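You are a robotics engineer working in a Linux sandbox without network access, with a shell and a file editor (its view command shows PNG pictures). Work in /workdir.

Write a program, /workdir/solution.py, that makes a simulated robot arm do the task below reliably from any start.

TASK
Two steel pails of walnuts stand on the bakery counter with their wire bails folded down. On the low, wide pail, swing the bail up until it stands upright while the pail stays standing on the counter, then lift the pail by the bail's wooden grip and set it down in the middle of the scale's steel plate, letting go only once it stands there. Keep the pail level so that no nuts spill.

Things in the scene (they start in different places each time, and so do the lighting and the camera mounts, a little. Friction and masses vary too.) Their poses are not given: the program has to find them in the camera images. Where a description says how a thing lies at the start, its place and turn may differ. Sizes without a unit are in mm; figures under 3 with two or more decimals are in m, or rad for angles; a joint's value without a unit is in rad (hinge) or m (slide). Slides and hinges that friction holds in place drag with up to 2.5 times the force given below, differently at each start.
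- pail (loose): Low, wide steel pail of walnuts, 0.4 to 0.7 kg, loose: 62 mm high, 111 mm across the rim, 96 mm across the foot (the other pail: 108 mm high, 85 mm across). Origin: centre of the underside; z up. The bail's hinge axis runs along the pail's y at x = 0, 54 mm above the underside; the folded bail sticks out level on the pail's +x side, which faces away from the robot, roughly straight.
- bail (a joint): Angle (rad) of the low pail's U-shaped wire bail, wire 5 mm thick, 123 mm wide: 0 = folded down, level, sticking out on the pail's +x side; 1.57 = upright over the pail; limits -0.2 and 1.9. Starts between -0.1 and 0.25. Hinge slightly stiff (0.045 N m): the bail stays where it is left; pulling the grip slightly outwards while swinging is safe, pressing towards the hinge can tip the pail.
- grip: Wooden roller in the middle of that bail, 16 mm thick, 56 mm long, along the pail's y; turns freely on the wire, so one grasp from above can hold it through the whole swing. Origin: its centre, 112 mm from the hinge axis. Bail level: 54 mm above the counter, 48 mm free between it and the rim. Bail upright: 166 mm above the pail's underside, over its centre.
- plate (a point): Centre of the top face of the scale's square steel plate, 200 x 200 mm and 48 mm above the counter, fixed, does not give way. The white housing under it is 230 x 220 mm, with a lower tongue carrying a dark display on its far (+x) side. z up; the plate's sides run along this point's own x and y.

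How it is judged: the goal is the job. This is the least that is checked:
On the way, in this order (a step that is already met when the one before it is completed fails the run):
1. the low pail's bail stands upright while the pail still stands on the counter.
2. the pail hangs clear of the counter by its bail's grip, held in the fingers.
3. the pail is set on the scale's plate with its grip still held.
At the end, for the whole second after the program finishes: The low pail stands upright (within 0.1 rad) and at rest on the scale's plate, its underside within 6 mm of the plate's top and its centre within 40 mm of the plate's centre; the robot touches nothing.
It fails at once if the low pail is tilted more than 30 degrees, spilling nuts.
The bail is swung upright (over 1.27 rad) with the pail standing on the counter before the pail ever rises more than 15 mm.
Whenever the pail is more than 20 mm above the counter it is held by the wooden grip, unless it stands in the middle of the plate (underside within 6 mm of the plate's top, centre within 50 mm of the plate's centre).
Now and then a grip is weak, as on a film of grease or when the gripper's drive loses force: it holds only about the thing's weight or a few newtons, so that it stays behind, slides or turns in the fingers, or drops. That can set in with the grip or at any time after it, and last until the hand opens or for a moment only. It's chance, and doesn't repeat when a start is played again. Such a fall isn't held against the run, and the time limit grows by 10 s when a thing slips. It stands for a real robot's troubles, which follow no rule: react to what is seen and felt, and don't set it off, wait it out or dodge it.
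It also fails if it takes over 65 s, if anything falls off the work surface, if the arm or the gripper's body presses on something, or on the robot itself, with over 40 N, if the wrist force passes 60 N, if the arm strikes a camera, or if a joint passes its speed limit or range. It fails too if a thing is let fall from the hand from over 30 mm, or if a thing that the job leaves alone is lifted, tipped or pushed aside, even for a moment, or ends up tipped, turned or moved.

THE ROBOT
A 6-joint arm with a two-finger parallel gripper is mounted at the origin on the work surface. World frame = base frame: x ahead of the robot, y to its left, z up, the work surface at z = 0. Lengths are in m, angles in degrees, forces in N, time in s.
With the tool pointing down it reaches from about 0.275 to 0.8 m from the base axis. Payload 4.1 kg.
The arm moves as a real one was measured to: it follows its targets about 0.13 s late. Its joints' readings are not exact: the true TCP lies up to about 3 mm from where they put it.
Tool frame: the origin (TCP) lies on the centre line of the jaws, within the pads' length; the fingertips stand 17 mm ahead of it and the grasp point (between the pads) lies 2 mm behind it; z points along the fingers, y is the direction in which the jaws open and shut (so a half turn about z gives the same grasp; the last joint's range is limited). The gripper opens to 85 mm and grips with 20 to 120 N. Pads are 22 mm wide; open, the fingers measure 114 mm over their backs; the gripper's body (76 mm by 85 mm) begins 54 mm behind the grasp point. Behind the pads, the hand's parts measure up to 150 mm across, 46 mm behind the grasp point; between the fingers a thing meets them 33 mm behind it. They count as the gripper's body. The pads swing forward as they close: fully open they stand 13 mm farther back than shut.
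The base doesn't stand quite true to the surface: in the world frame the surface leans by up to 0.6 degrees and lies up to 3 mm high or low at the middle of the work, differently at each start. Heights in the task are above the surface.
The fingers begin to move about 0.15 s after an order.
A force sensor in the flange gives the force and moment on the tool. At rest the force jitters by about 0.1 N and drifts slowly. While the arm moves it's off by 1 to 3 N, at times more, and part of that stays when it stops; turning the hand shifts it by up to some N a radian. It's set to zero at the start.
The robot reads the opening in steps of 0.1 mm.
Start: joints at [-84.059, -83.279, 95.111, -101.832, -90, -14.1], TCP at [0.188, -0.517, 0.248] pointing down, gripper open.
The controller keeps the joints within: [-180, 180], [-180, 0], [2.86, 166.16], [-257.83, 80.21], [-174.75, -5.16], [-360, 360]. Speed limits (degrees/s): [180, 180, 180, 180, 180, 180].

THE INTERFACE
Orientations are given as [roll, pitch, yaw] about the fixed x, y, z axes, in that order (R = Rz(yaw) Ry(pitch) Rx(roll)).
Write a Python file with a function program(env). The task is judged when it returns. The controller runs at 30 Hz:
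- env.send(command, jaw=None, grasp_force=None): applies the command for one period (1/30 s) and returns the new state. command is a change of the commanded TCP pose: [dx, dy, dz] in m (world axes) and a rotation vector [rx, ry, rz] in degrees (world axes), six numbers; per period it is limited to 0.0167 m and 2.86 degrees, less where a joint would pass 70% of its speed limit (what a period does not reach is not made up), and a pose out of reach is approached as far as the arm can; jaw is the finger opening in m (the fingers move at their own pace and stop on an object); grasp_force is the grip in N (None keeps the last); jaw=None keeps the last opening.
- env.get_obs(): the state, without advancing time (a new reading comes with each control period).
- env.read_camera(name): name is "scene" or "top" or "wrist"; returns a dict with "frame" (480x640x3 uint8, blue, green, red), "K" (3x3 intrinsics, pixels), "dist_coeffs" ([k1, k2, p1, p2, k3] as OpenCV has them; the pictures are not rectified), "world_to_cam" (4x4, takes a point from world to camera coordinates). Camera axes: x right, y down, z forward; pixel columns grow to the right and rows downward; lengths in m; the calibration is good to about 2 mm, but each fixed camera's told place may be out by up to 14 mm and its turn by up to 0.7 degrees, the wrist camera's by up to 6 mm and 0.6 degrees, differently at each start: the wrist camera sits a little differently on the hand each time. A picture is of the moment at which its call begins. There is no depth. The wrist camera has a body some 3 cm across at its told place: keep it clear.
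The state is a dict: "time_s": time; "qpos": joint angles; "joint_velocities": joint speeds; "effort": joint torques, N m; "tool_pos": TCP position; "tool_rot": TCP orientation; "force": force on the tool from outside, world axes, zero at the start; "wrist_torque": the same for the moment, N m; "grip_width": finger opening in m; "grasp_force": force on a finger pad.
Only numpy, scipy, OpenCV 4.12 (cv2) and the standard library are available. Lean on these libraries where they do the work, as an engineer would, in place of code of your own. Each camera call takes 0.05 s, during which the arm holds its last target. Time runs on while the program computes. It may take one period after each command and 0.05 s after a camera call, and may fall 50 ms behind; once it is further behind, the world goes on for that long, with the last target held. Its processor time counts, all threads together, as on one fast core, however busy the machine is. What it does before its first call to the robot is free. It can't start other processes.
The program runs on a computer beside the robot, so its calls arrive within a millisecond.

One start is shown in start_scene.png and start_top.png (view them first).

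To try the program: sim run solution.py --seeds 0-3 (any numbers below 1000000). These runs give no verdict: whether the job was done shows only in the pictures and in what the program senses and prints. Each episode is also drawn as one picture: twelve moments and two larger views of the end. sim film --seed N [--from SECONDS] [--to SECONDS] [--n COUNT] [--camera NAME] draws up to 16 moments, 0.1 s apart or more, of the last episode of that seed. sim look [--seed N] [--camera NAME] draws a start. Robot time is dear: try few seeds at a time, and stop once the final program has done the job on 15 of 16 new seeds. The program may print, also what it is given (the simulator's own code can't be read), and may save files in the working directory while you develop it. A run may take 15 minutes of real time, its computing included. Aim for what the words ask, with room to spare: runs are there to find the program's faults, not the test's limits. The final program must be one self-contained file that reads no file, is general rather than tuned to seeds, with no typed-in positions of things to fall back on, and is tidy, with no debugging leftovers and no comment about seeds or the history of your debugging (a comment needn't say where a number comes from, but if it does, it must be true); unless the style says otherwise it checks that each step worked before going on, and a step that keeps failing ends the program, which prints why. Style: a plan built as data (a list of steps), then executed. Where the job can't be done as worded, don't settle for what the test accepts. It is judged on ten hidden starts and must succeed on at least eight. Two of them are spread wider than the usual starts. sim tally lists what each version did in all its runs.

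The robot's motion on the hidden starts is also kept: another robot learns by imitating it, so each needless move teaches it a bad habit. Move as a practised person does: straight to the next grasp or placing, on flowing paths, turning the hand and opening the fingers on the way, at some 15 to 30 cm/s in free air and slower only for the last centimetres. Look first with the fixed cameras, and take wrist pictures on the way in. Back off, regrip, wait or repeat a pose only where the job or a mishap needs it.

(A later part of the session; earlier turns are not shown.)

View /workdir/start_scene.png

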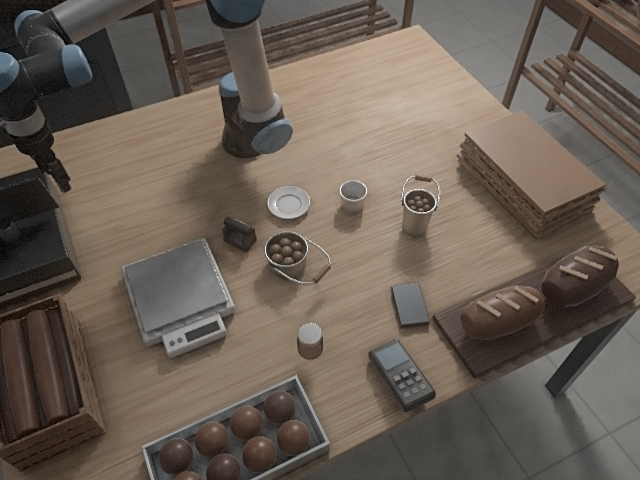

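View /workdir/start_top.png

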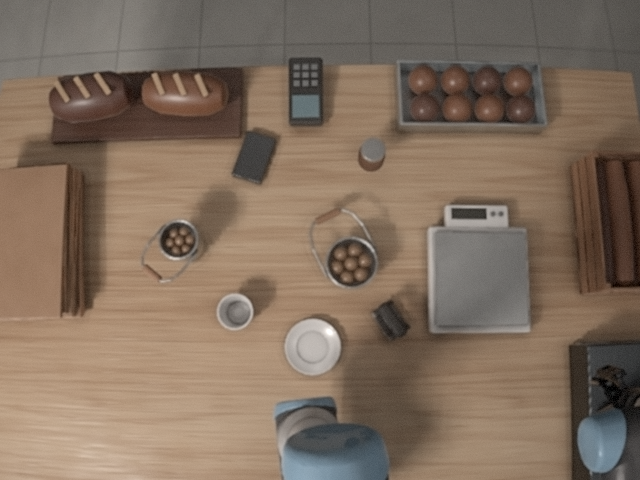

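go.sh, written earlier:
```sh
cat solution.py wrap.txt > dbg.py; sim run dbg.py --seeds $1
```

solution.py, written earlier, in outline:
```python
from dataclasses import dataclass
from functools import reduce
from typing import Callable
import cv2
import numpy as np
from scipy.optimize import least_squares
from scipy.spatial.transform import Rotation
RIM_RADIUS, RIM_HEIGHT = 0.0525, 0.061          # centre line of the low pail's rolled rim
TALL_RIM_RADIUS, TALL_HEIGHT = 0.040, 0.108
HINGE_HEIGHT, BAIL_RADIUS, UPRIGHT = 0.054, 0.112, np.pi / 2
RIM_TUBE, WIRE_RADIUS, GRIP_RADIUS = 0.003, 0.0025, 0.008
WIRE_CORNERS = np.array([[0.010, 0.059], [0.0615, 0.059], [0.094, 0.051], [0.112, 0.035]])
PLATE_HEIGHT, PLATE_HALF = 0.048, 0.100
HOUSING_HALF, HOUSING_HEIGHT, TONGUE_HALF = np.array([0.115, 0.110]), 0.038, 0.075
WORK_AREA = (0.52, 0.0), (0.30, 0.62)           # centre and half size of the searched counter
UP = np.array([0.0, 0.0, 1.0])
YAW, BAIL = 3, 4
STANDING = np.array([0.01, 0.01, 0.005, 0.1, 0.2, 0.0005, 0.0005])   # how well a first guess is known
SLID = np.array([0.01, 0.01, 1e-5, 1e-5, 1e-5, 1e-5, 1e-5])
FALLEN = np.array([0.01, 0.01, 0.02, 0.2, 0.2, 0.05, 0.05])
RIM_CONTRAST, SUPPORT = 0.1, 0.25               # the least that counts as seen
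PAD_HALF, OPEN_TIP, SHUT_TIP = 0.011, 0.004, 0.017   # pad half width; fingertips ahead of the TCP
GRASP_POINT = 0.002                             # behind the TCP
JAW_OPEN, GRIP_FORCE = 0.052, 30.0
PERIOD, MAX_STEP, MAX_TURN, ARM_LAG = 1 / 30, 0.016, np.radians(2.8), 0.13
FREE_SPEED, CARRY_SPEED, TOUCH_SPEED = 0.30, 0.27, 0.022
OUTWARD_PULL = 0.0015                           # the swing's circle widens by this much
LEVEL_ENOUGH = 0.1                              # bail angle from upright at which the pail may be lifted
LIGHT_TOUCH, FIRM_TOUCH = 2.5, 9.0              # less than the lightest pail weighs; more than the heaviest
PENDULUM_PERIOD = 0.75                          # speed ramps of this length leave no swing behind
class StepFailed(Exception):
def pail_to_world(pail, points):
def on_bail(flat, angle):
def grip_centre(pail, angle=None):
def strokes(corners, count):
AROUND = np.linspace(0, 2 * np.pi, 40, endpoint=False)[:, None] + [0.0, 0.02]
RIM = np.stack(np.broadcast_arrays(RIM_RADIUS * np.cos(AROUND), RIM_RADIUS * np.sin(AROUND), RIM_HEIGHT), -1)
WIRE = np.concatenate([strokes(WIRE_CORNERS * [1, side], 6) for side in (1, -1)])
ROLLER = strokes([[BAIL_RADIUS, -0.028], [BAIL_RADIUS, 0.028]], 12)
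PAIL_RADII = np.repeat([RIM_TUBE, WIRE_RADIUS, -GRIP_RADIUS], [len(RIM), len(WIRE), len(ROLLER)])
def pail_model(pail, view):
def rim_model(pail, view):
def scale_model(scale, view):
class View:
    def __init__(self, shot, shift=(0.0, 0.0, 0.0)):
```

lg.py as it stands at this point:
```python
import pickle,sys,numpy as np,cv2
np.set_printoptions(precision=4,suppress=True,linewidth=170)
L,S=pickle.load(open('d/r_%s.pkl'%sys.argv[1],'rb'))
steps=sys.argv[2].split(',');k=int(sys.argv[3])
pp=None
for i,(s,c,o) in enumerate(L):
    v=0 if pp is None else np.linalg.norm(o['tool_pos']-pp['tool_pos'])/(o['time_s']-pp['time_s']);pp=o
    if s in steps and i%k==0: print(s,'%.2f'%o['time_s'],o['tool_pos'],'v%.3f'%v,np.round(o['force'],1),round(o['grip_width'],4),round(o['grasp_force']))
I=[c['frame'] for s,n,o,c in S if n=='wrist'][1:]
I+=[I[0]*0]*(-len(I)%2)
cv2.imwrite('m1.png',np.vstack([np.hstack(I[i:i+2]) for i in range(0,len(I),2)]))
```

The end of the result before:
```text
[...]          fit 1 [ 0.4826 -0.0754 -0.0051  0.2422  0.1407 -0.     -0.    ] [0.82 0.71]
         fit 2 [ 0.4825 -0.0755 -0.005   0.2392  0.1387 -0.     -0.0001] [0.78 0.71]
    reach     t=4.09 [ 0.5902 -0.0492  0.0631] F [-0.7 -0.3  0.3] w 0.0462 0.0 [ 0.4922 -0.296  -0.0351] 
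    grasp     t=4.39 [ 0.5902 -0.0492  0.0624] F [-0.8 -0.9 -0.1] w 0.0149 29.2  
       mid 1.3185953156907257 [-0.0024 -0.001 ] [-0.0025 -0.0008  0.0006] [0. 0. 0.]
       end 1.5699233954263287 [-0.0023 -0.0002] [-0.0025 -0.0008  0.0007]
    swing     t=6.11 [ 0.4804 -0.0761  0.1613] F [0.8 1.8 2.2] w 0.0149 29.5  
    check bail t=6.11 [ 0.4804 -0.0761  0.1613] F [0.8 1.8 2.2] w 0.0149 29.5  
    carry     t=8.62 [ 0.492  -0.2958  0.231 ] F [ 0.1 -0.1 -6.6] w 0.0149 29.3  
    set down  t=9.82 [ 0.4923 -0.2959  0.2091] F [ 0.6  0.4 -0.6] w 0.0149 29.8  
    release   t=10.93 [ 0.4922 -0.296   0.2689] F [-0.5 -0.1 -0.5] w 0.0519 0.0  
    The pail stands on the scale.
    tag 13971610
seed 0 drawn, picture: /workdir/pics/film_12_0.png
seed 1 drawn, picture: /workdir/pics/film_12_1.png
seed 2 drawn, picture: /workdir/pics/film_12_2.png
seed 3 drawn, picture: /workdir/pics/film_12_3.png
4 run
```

```bash
cd /workdir; cat > fin.py <<'E'
from solution import *
import pickle,sys
out=[]
for tag in sys.argv[1:]:
    L,Sh=pickle.load(open('d/r_%s.pkl'%tag,'rb'));sh=camera_shift(View(Sh[1][3]),Sh[1][2])
    st,n,o,c=Sh[-1];v=View(c,sh)
    sc=find_scale(View(Sh[0][3]))
    pl=fit_rim(v,np.array([*o['tool_pos'][:2],o['tool_pos'][2]-.06+.002-.166,0,1.57,0,0]))
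    g=np.arange(-.16,.16,.001);X,Y=np.meshgrid(-g,-g,indexing='ij')
    P=Rotation.from_euler('z',sc[2]).apply(np.stack([X,Y,0*X],-1).reshape(-1,3)).reshape(320,320,3)+pl[:3]
    im=sample(c['frame'],v.project(P))
    cv2.rectangle(im,(60,60),(260,260),(0,255,0),1);cv2.putText(im,tag,(2,14),0,.5,(0,255,255))
    out.append(im)
out+=[out[0]*0]*(-len(out)%4)
cv2.imwrite('m1.png',cv2.resize(np.vstack([np.hstack(out[i:i+4]) for i in range(0,len(out),4)]),None,fx=1.4,fy=1.4))
E
python3 fin.py 13974394 13972351 13976213 13971610
python3 - <<'E'
from solution import *
import pickle
d=pickle.load(open('d/g0.pkl','rb'))
cv2.imwrite('m2.png',np.vstack([cv2.resize(d[n]['frame'][100:400,150:500],None,fx=3,fy=3,interpolation=cv2.INTER_CUBIC) for n in('top','scene')]))
E
```

View /workdir/m1.png

View /workdir/m2.png

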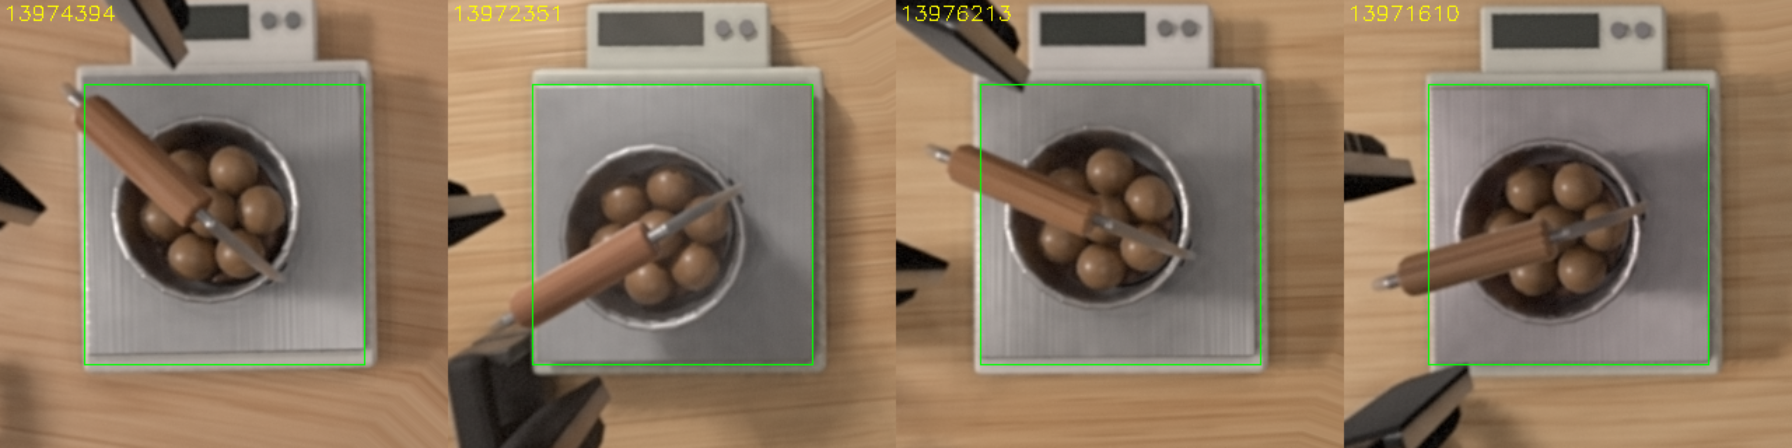

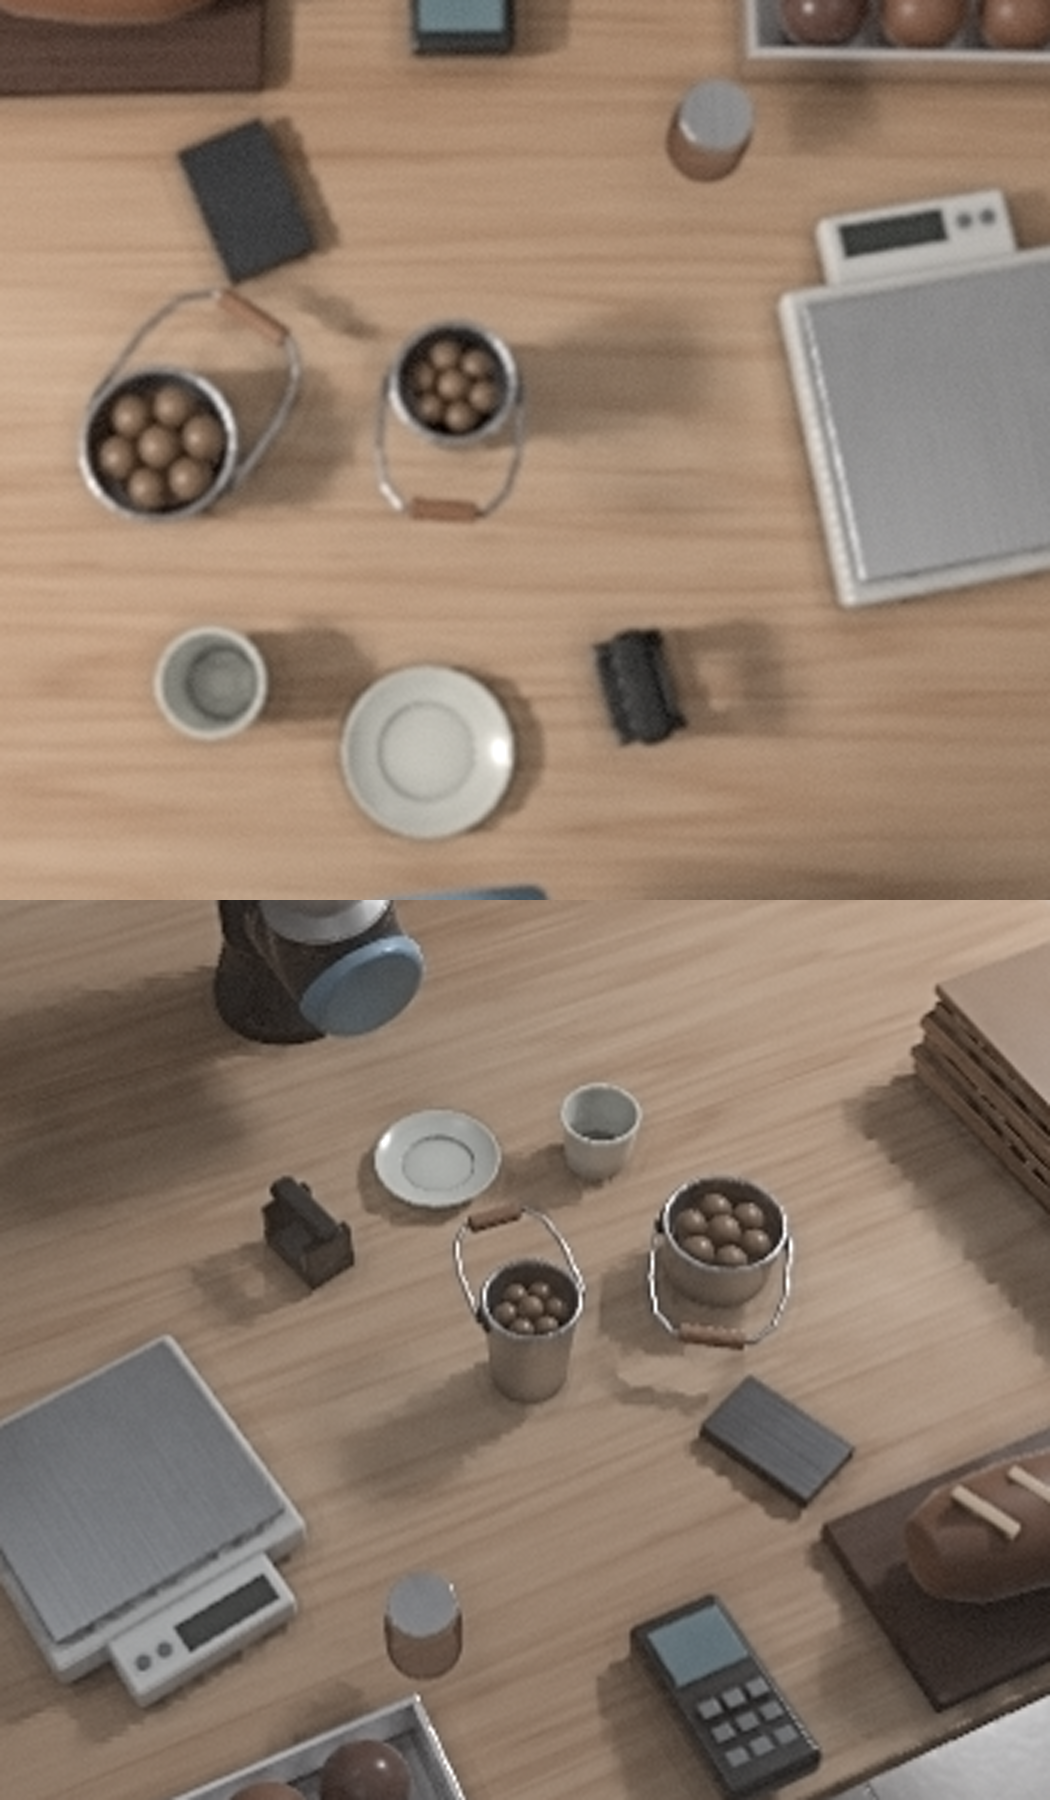

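```bash
cd /workdir; python3 - <<'E'
from solution import *
import pickle
d=pickle.load(open('d/g0.pkl','rb'));T,S=View(d['top']),View(d['scene'])
for n,a,b in [('cup',(211,683),(601,213)),('stamp',(637,688),(305,308)),('shaker',(715,117),(423,705)),('tallgrip',(445,509),(496,317)),('tallrim',(455,383),(532,400)),('lowrim',(159,444),(725,326))]:
    a=np.array(a)/3+[150,100];b=np.array(b)/3+[150,100]
    print(n,least_squares(lambda p:np.r_[T.project(p)-a,S.project(p)-b],[.5,0,.05]).x.round(3))
E
python3 - <<'E'
s=open('/workdir/wrap.txt').read()
s=s.replace("""        o=s.e.send(c,**k);""","""        s.n=s.n+1 if s.step==s.prev else 0;s.prev=s.step
        if s.faults and s.step==s.faults[0][0] and s.n>=s.faults[0][1]:
            s.faults.pop(0);s.left=14;print('INJECT')
        if s.left>0:
            s.left-=1;k['jaw']=0.03 if s.left else k.get('jaw')
        o=s.e.send(c,**k);""").replace("s.step=''","s.step='';s.prev='';s.n=0;s.left=0;s.faults=list(FAULTS)")
open('/workdir/wrap.txt','w').write(s)
E
echo '(cat solution.py; echo "FAULTS=[$2]"; cat wrap.txt) > dbg.py; sim run dbg.py --seeds $1' > go.sh
sh go.sh 4-5 "('swing',14),('carry',6),('carry',30),('set down',1)"
```

```text
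cup [0.34  0.185 0.102]
stamp [ 0.333 -0.097  0.1  ]
shaker [ 0.724 -0.16   0.098]
tallgrip [0.449 0.028 0.152]
tallrim [0.532 0.021 0.141]
lowrim [0.501 0.224 0.098]
seed 4: ran (31.65 s, 0.35 s of it while the program computed)
  peaks (forces smoothed over 0.04 s; joint_speed as a share of its limit): {'wrist_N': 7.8, 'joint_speed': 0.32}
  printed:
         fit 1 [ 0.5598 -0.3769 -0.049 ] [0.92 0.  ]
    survey    t=0.00 [ 0.1885 -0.5167  0.2483] F [0. 0. 0.] w 0.0854 0.0  [ 0.     -0.0035  0.0033]
         fit 1 [ 0.4981  0.2245  0.001  -0.4362  0.1738 -0.     -0.    ] [0.75 0.65]
         fit 2 [ 0.4982  0.224   0.001  -0.4379  0.1801 -0.     -0.    ] [0.75 0.65]
    reach     t=4.76 [0.5979 0.1773 0.0737] F [0.8 2.4 0.9] w 0.0462 0.0 [ 0.566  -0.3749 -0.049 ] 
    grasp     t=5.06 [0.598  0.1773 0.0731] F [0.4 2.5 0.4] w 0.0149 29.2  
    INJECT
    swing     t=5.76 [0.5762 0.1875 0.1249] F [ 2.2  2.1 -0.2] w 0.0258 0.5  
    Step 'swing' failed: the wooden grip slipped out of the fingers.
         fit 1 [ 0.4978  0.2249  0.0018  0.2966 -0.3117  0.0068 -0.0142] [0.98 0.08]
         fit 1 [ 0.4962  0.2258  0.0008 -0.9027  0.5915  0.0016  0.0262] [1.  0.1]
         fit 1 [ 0.4964  0.2237  0.0027 -0.4463  0.7721 -0.011   0.0123] [1.   0.62]
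         fit 1 [ 0.4975  0.2237  0.0024 -0.0303  1.0998 -0.0137 -0.0049] [0.98 0.19]
         fit 1 [ 0.4976  0.2241  0.0024  0.0533  1.8039 -0.0054 -0.0065] [1.   0.21]
         fit 1 [ 0.4963  0.2239  0.0026 -0.4452  0.7752 -0.0094  0.0155] [1.   0.62]
    find again t=7.06 [0.564  0.1933 0.2235] F [0.2 2.4 0.2] w 0.0519 0.0  
         fit 2 [ 0.4969  0.2239  0.0025 -0.446   0.7663 -0.0076  0.0061] [0.98 0.62]
         fit 3 [ 0.4975  0.2234  0.0026 -0.4441  0.7545 -0.0075 -0.0063] [0.98 0.62]
    reach     t=8.49 [0.5708 0.1896 0.1327] F [-0.1  3.3  0.3] w 0.0506 0.0 [ 0.566  -0.3749 -0.049 ] 
    grasp     t=8.82 [0.5708 0.1896 0.1318] F [0.4 1.8 0.1] w 0.0149 29.2  
       mid 1.3486375535393682 [-0.0006  0.0001] [-0.0005  0.0003 -0.0006] [0. 0. 0.]
       end 1.5744054394496758 [0.0004 0.0008] [-0.0004  0.0003 -0.0006]
    swing     t=10.11 [0.4968 0.2254 0.1673] F [ 2.   3.4 -0.5] w 0.0149 29.6  
    check bail t=10.11 [0.4968 0.2254 0.1673] F [ 2.   3.4 -0.5] w 0.0149 29.6  
    INJECT
    carry     t=10.59 [0.4965 0.2253 0.188 ] F [-0.6  2.2 -1.7] w 0.0258 0.0  
    Step 'carry' failed: the wooden grip slipped out of the fingers.
         fit 1 [ 0.4921  0.2259  0.0033 -0.3973  0.2695 -0.0191  0.0262] [0.92 0.06]
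         fit 1 [ 0.4922  0.2264  0.0027 -0.3993  0.2878 -0.0114  0.0271] [0.92 0.08]
         fit 1 [ 0.4939  0.2279  0.0021 -1.0037  1.0214  0.0141  0.0184] [0.92 0.15]
         fit 1 [ 0.4914  0.2256  0.0032 -0.539   1.3425 -0.036   0.0285] [0.95 0.19]
         fit 1 [ 0.4928  0.2275  0.0021 -0.2006  1.5412  0.0121  0.0224] [0.95 0.23]
         fit 1 [ 0.4931  0.2272  0.0017 -0.4273  1.5745  0.0042  0.012 ] [0.92 0.25]
         fit 1 [ 0.494   0.2286 -0.0007  0.1697 -0.1708  0.0222  0.0023] [0.92 0.02]
         fit 1 [ 0.494   0.2285 -0.0004  0.0037  0.5377  0.0219  0.0042] [0.92 0.02]
         fit 1 [ 0.4936  0.2284 -0.0004 -1.1452  1.007  -0.0031  0.0244] [0.95 0.08]
         fit 1 [ 0.4938  0.2276 -0.0002  0.163   1.4619  0.0064  0.0093] [0.92 0.17]
         fit 1 [ 0.4937  0.226   0.0006 -0.0576  1.7425 -0.0239  0.0109] [0.95 0.38]
         fit 1 [ 0.4933  0.2275  0.0003 -0.4297  1.573  -0.0024  0.015 ] [0.95 0.67]
    find again t=12.88 [0.4967 0.2253 0.3657] F [ 0.2  2.5 -0.4] w 0.0519 0.0  
         fit 2 [ 0.4917  0.2277  0.0006 -0.4312  1.6014 -0.0082  0.0426] [0.98 0.73]
         fit 3 [ 0.4922  0.2293  0.0002 -0.4243  1.6006  0.0215  0.0449] [0.98 0.77]
    reach     t=14.89 [0.4945 0.2244 0.1652] F [ 0.4  2.4 -0.9] w 0.0506 0.0 [ 0.566  -0.3749 -0.049 ] 
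    grasp     t=15.22 [0.4945 0.2244 0.1642] F [0.  1.8 1.1] w 0.0149 29.1  
    swing     t=15.22 [0.4945 0.2244 0.1642] F [0.  1.8 1.1] w 0.0149 29.1  
    check bail t=15.22 [0.4945 0.2244 0.1642] F [0.  1.8 1.1] w 0.0149 29.1  
    INJECT
    carry     t=16.46 [0.4981 0.1955 0.3157] F [0.  2.8 0.4] w 0.0258 0.0  
    Step 'carry' failed: the wooden grip slipped out of the fingers.
         fit 1 [ 0.4468  0.1908  0.0014 -1.1995  0.1708  0.0197  0.013 ] [0.92 0.02]
         fit 1 [ 0.4471  0.1903  0.002  -1.1815  0.2141  0.0228  0.0045] [0.95 0.02]
         fit 1 [ 0.4472  0.1906  0.002  -1.0243  0.9134  0.0269  0.0028] [0.92 0.17]
         fit 1 [ 0.447   0.1896  0.0021  0.1511  1.4345 -0.0058 -0.0171] [0.92 0.21]
         fit 1 [ 0.4459  0.1905  0.0006 -0.2043  1.5225  0.0079  0.0023] [0.95 0.6 ]
         fit 1 [ 0.445   0.1894  0.0025 -0.3353  1.5512 -0.01    0.0178] [0.92 0.58]
    find again t=17.36 [0.5001 0.1777 0.3169] F [-0.1  2.8 -0.1] w 0.0519 0.0  
         fit 2 [ 0.4464  0.1905  0.0012 -0.2109  1.512   0.0065 -0.0083] [0.98 0.75]
         fit 3 [ 0.4461  0.191   0.0009 -0.2106  1.5211  0.0119 -0.0012] [1.   0.85]
    reach     t=19.29 [0.4509 0.1879 0.1656] F [ 1.   1.5 -0.3] w 0.0506 0.0 [ 0.566  -0.3749 -0.049 ] 
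    grasp     t=19.62 [0.451  0.188  0.1648] F [0.4 2.2 1.9] w 0.0151 29.0  
    swing     t=19.62 [0.451  0.188  0.1648] F [0.4 2.2 1.9] w 0.0151 29.0  
    check bail t=19.62 [0.451  0.188  0.1648] F [0.4 2.2 1.9] w 0.0151 29.0  
    carry     t=23.89 [ 0.5658 -0.3747  0.2276] F [-0.3  2.1 -5.9] w 0.0151 29.0  
    INJECT
    set down  t=24.12 [ 0.5659 -0.3748  0.2219] F [0.4 1.8 1. ] w 0.021 0.0  
    Step 'set down' failed: the wooden grip slipped out of the fingers.
         fit 1 [ 0.5707 -0.3754  0.0516  0.6239 -0.0067 -0.0245  0.0064] [0.65 0.04]
         fit 1 [ 0.5713 -0.374   0.0498  0.4633  0.1536 -0.0115 -0.0116] [0.6  0.04]
         fit 1 [ 0.5721 -0.373   0.0488  0.3537  0.7374 -0.0014 -0.0256] [0.57 0.08]
         fit 1 [ 0.5706 -0.3753  0.0513 -0.8983  1.2415 -0.0097 -0.02  ] [0.62 0.21]
         fit 1 [ 0.5704 -0.376   0.0524  0.0412  1.5266 -0.0338 -0.0047] [0.72 0.31]
         fit 1 [ 0.572  -0.3724  0.0482 -0.1394  1.551   0.0213 -0.0192] [0.6  0.25]
    find again t=25.52 [ 0.566  -0.3749  0.3136] F [ 0.2  1.4 -0.4] w 0.0519 0.0  
         fit 2 [ 0.5709 -0.3781  0.054   0.0447  1.5149 -0.0665 -0.0147] [0.78 0.31]
         fit 3 [ 0.5708 -0.3772  0.0528  0.0423  1.5242 -0.0539 -0.0131] [0.88 0.27]
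    reach     t=27.00 [ 0.5734 -0.3681  0.2174] F [0.6 1.4 0.2] w 0.0506 0.0 [ 0.566  -0.3749 -0.049 ] 
    grasp     t=27.33 [ 0.5735 -0.3682  0.2168] F [1.  1.4 3. ] w 0.0148 32.4  
    swing     t=27.33 [ 0.5735 -0.3682  0.2168] F [1.  1.4 3. ] w 0.0148 32.4  
    check bail t=27.33 [ 0.5735 -0.3682  0.2168] F [1.  1.4 3. ] w 0.0148 32.4  
    carry     t=28.60 [ 0.5659 -0.3746  0.2247] F [-0.   1.2 -5.7] w 0.0148 31.6  
    set down  t=29.20 [ 0.5661 -0.3748  0.217 ] F [ 1.1  2.6 -1.5] w 0.0148 32.1  
    release   t=30.30 [ 0.566  -0.3749  0.2769] F [ 0.8  1.7 -0.7] w 0.0519 0.0  
    The pail stands on the scale.
    tag 14034959
seed 5: stopped at 28.57 s: the force at the wrist passed 60 N (28.57 s, 0.12 s of it while the program computed)
  peaks (forces smoothed over 0.04 s; joint_speed as a share of its limit): {'wrist_N': 61.83, 'joint_speed': 0.3}
  printed:
         fit 1 [ 0.5709 -0.228  -0.0148] [1. 0.]
    survey    t=0.00 [ 0.1885 -0.5167  0.2483] F [0. 0. 0.] w 0.0854 0.0  [ 0.001 -0.006  0.001]
         fit 1 [ 0.4072  0.3225 -0.     -0.0217  0.0684 -0.     -0.    ] [0.7  0.71]
         fit 2 [ 0.407   0.3226 -0.0001 -0.0155  0.0563 -0.     -0.0001] [0.75 0.71]
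    reach     t=5.08 [0.5187 0.3208 0.0591] F [1.4 1.1 0.2] w 0.0506 0.0 [ 0.566  -0.2254 -0.0148] 
    grasp     t=5.41 [0.5188 0.3209 0.0582] F [ 1.9 -0.   1.2] w 0.0149 29.2  
    INJECT
    swing     t=6.11 [0.5013 0.3212 0.1123] F [ 2.2  0.4 -1.8] w 0.0259 0.4  
    Step 'swing' failed: the wooden grip slipped out of the fingers.
         fit 1 [ 0.4096  0.3221  0.0014 -0.1923 -0.1512  0.0019 -0.0421] [0.85 0.06]
         fit 1 [ 0.4094  0.3216  0.0017 -0.0216  0.6103 -0.0139 -0.0336] [0.82 0.56]
         fit 1 [ 0.4093  0.3216  0.0015 -0.0227  0.6131 -0.0141 -0.0313] [0.82 0.58]
         fit 1 [ 0.4111  0.3232  0.0025 -0.0754  1.0885  0.0344 -0.0632] [0.8  0.25]
         fit 1 [ 0.4092  0.3217  0.0013  0.6556  1.8302 -0.0298 -0.0156] [0.88 0.17]
         fit 1 [ 0.4096  0.3214  0.0019 -0.0227  0.6104 -0.0153 -0.0362] [0.85 0.54]
    find again t=7.41 [0.4898 0.3214 0.2121] F [ 1.3 -0.7 -0.4] w 0.0519 0.0  
         fit 2 [ 0.41    0.3213  0.0021 -0.0221  0.6079 -0.016  -0.04  ] [0.85 0.6 ]
         fit 3 [ 0.4106  0.3213  0.0027 -0.0193  0.6028 -0.014  -0.0481] [0.85 0.62]
    reach     t=8.79 [0.497  0.3213 0.1232] F [ 1.1 -0.4  0.5] w 0.0506 0.0 [ 0.566  -0.2254 -0.0148] 
    grasp     t=9.12 [0.4971 0.3213 0.1225] F [ 1.5 -0.6  0.9] w 0.0149 29.2  
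       mid 1.34864125928149 [-0.0007  0.0014] [-0.0006  0.     -0.0008] [-0.     -0.     -0.0001]
       end 1.566101933570036 [-0.001   0.0019] [-0.0006  0.     -0.0011]
    swing     t=10.51 [0.4022 0.3238 0.167 ] F [ 1.9 -0.5  1.8] w 0.0149 29.8  
    check bail t=10.51 [0.4022 0.3238 0.167 ] F [ 1.9 -0.5  1.8] w 0.0149 29.8  
    INJECT
    carry     t=10.99 [0.4019 0.3238 0.1877] F [ 1.3 -0.3 -0.7] w 0.0258 0.0  
    Step 'carry' failed: the wooden grip slipped out of the fingers.
         fit 1 [ 0.3992  0.3217  0.0017 -0.0045  0.0802 -0.0411 -0.0288] [0.9  0.25]
         fit 1 [ 0.3992  0.3213  0.0017 -0.0222  0.605  -0.0465 -0.0289] [0.9 0. ]
         fit 1 [ 0.3989  0.3214  0.0029 -0.7355  0.9388 -0.0141 -0.0428] [0.88 0.04]
         fit 1 [ 0.3997  0.3206  0.0021 -0.0078  1.4064 -0.0618 -0.0419] [0.9  0.46]
         fit 1 [ 0.3992  0.3226  0.0014 -0.2797  1.6235 -0.0123 -0.0344] [0.85 0.23]
         fit 1 [ 0.4     0.3214  0.0022 -0.0218  1.6209 -0.0497 -0.0482] [0.92 0.38]
    find again t=12.16 [0.4021 0.3239 0.2654] F [ 1.3 -0.7 -0.2] w 0.0519 0.0  
         fit 2 [ 0.4008  0.3198  0.0028  0.0032  1.3821 -0.0786 -0.0621] [0.9 0.4]
         fit 3 [ 0.4007  0.3193  0.0031  0.0056  1.3847 -0.0831 -0.0594] [0.95 0.52]
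    reach     t=13.61 [0.4115 0.333  0.1662] F [1.4 0.1 0.4] w 0.0462 0.0 [ 0.566  -0.2254 -0.0148] 
    grasp     t=13.91 [0.4116 0.333  0.1656] F [ 1.3 -0.5  1.3] w 0.0149 29.1  
       mid 1.3766825823172455 [-0.001   0.0017] [-0.0009  0.     -0.0001] [0. 0. 0.]
       end 1.56576008733486 [-0.0016  0.0025] [-0.0009 -0.     -0.0002]
    swing     t=14.79 [0.3899 0.3331 0.1663] F [ 1.4  0.2 -1.2] w 0.0149 29.2  
    check bail t=14.79 [0.3899 0.3331 0.1663] F [ 1.4  0.2 -1.2] w 0.0149 29.2  
    INJECT
    carry     t=16.07 [0.3993 0.3037 0.3152] F [1.  0.2 0.8] w 0.0258 0.0  
    Step 'carry' failed: the wooden grip slipped out of the fingers.
         fit 1 [ 0.3754  0.2832  0.0018  0.4455 -0.0943 -0.0582 -0.0178] [0.9  0.08]
         fit 1 [ 0.3753  0.2843  0.0019  0.2279  0.4093 -0.034  -0.0312] [0.88 0.06]
         fit 1 [ 0.3758  0.284   0.0022 -0.696   0.8829  0.0074 -0.0578] [0.88 0.19]
         fit 1 [ 0.3761  0.2836  0.0031  0.59    1.2995 -0.0587 -0.0233] [0.88 0.23]
         fit 1 [ 0.3751  0.2842  0.0017 -0.0917  1.4144 -0.0257 -0.0365] [0.85 0.58]
         fit 1 [ 0.3769  0.2825  0.0027  0.0223  1.5973 -0.0602 -0.0672] [0.88 0.19]
    find again t=16.98 [0.4047 0.286  0.3162] F [ 1.4 -0.4 -0.1] w 0.0519 0.0  
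         fit 2 [ 0.3774  0.2838  0.0031 -0.0843  1.3687 -0.0251 -0.078 ] [0.9  0.56]
         fit 3 [ 0.3766  0.2859  0.002  -0.0871  1.3913  0.0127 -0.0619] [0.95 0.73]
    reach     t=18.69 [0.3861 0.2829 0.1658] F [ 1.2 -0.   0.1] w 0.0462 0.0 [ 0.566  -0.2254 -0.0148] 
    grasp     t=18.99 [0.3862 0.2829 0.1653] F [ 1.2 -1.5  2.1] w 0.0149 29.2  
       mid 1.376139987934776 [-0.0016  0.001 ] [-0.0016  0.0001  0.0001] [0. 0. 0.]
       end 1.574105902574645 [-0.0011  0.0014] [-0.0016  0.0001 -0.0001]
    swing     t=19.88 [0.3646 0.2848 0.1659] F [ 2.2 -0.2 -0.2] w 0.0149 29.3  
    check bail t=19.88 [0.3646 0.2848 0.1659] F [ 2.2 -0.2 -0.2] w 0.0149 29.3  
    carry     t=24.09 [ 0.5657 -0.2252  0.2276] F [ 1.2 -0.9 -6. ] w 0.0149 29.3  
    INJECT
    set down  t=24.36 [ 0.5659 -0.2253  0.2214] F [1.1 0.2 0.4] w 0.0258 0.0  
    Step 'set down' failed: the wooden grip slipped out of the fingers.
         fit 1 [ 0.5566 -0.2194  0.0421  0.0678  0.185   0.024  -0.0074] [0.72 0.  ]
         fit 1 [ 0.5565 -0.2194  0.0418  0.0698  0.255   0.0214 -0.0065] [0.75 0.  ]
         fit 1 [ 0.556  -0.2214  0.0431  0.0132  0.4504 -0.0074  0.0054] [0.72 0.1 ]
         fit 1 [ 0.5575 -0.2231  0.0437  0.4461  1.416  -0.0425 -0.0055] [0.68 0.23]
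         fit 1 [ 0.5558 -0.2227  0.0436 -0.7309  1.6111 -0.0296 -0.0091] [0.72 0.17]
         fit 1 [ 0.559  -0.2193  0.0416 -0.1542  1.5986  0.0352 -0.0455] [0.7  0.19]
         fit 1 [ 0.5566 -0.2201  0.0419  0.469  -0.0502  0.0124 -0.016 ] [0.57 0.04]
         fit 1 [ 0.5565 -0.2204  0.0425  0.283   0.5526  0.011  -0.0114] [0.6  0.08]
         fit 1 [ 0.5568 -0.2208  0.0419  0.2486  0.7029  0.0037 -0.011 ] [0.65 0.08]
         fit 1 [ 0.5598 -0.2213  0.0334  0.7373  1.3749 -0.0352 -0.0314] [0.6  0.31]
         fit 1 [ 0.5586 -0.223   0.0416  0.3563  1.6774 -0.0368 -0.0239] [0.57 0.35]
         fit 1 [ 0.5598 -0.2209  0.0417 -0.1348  1.5953  0.0146 -0.0604] [0.57 0.27]
    find again t=26.82 [ 0.566  -0.2254  0.4133] F [ 0.6 -0.3  0.2] w 0.0519 0.0  
         fit 2 [ 0.562  -0.2229  0.0396  0.3542  1.6228 -0.0547 -0.0784] [0.72 0.48]
         fit 3 [ 0.564  -0.2232  0.04    0.3732  1.5924 -0.0733 -0.1081] [0.72 0.48]
    reach     t=28.54 [ 0.5425 -0.2197  0.229 ] F [ 7.4  8.8 64.9] w 0.0521 32.1 [ 0.566  -0.2254 -0.0148] 
    tag 14033991
seed 4 drawn, picture: /workdir/pics/film_14_4.png
seed 5 drawn, picture: /workdir/pics/film_14_5.png
2 run
```

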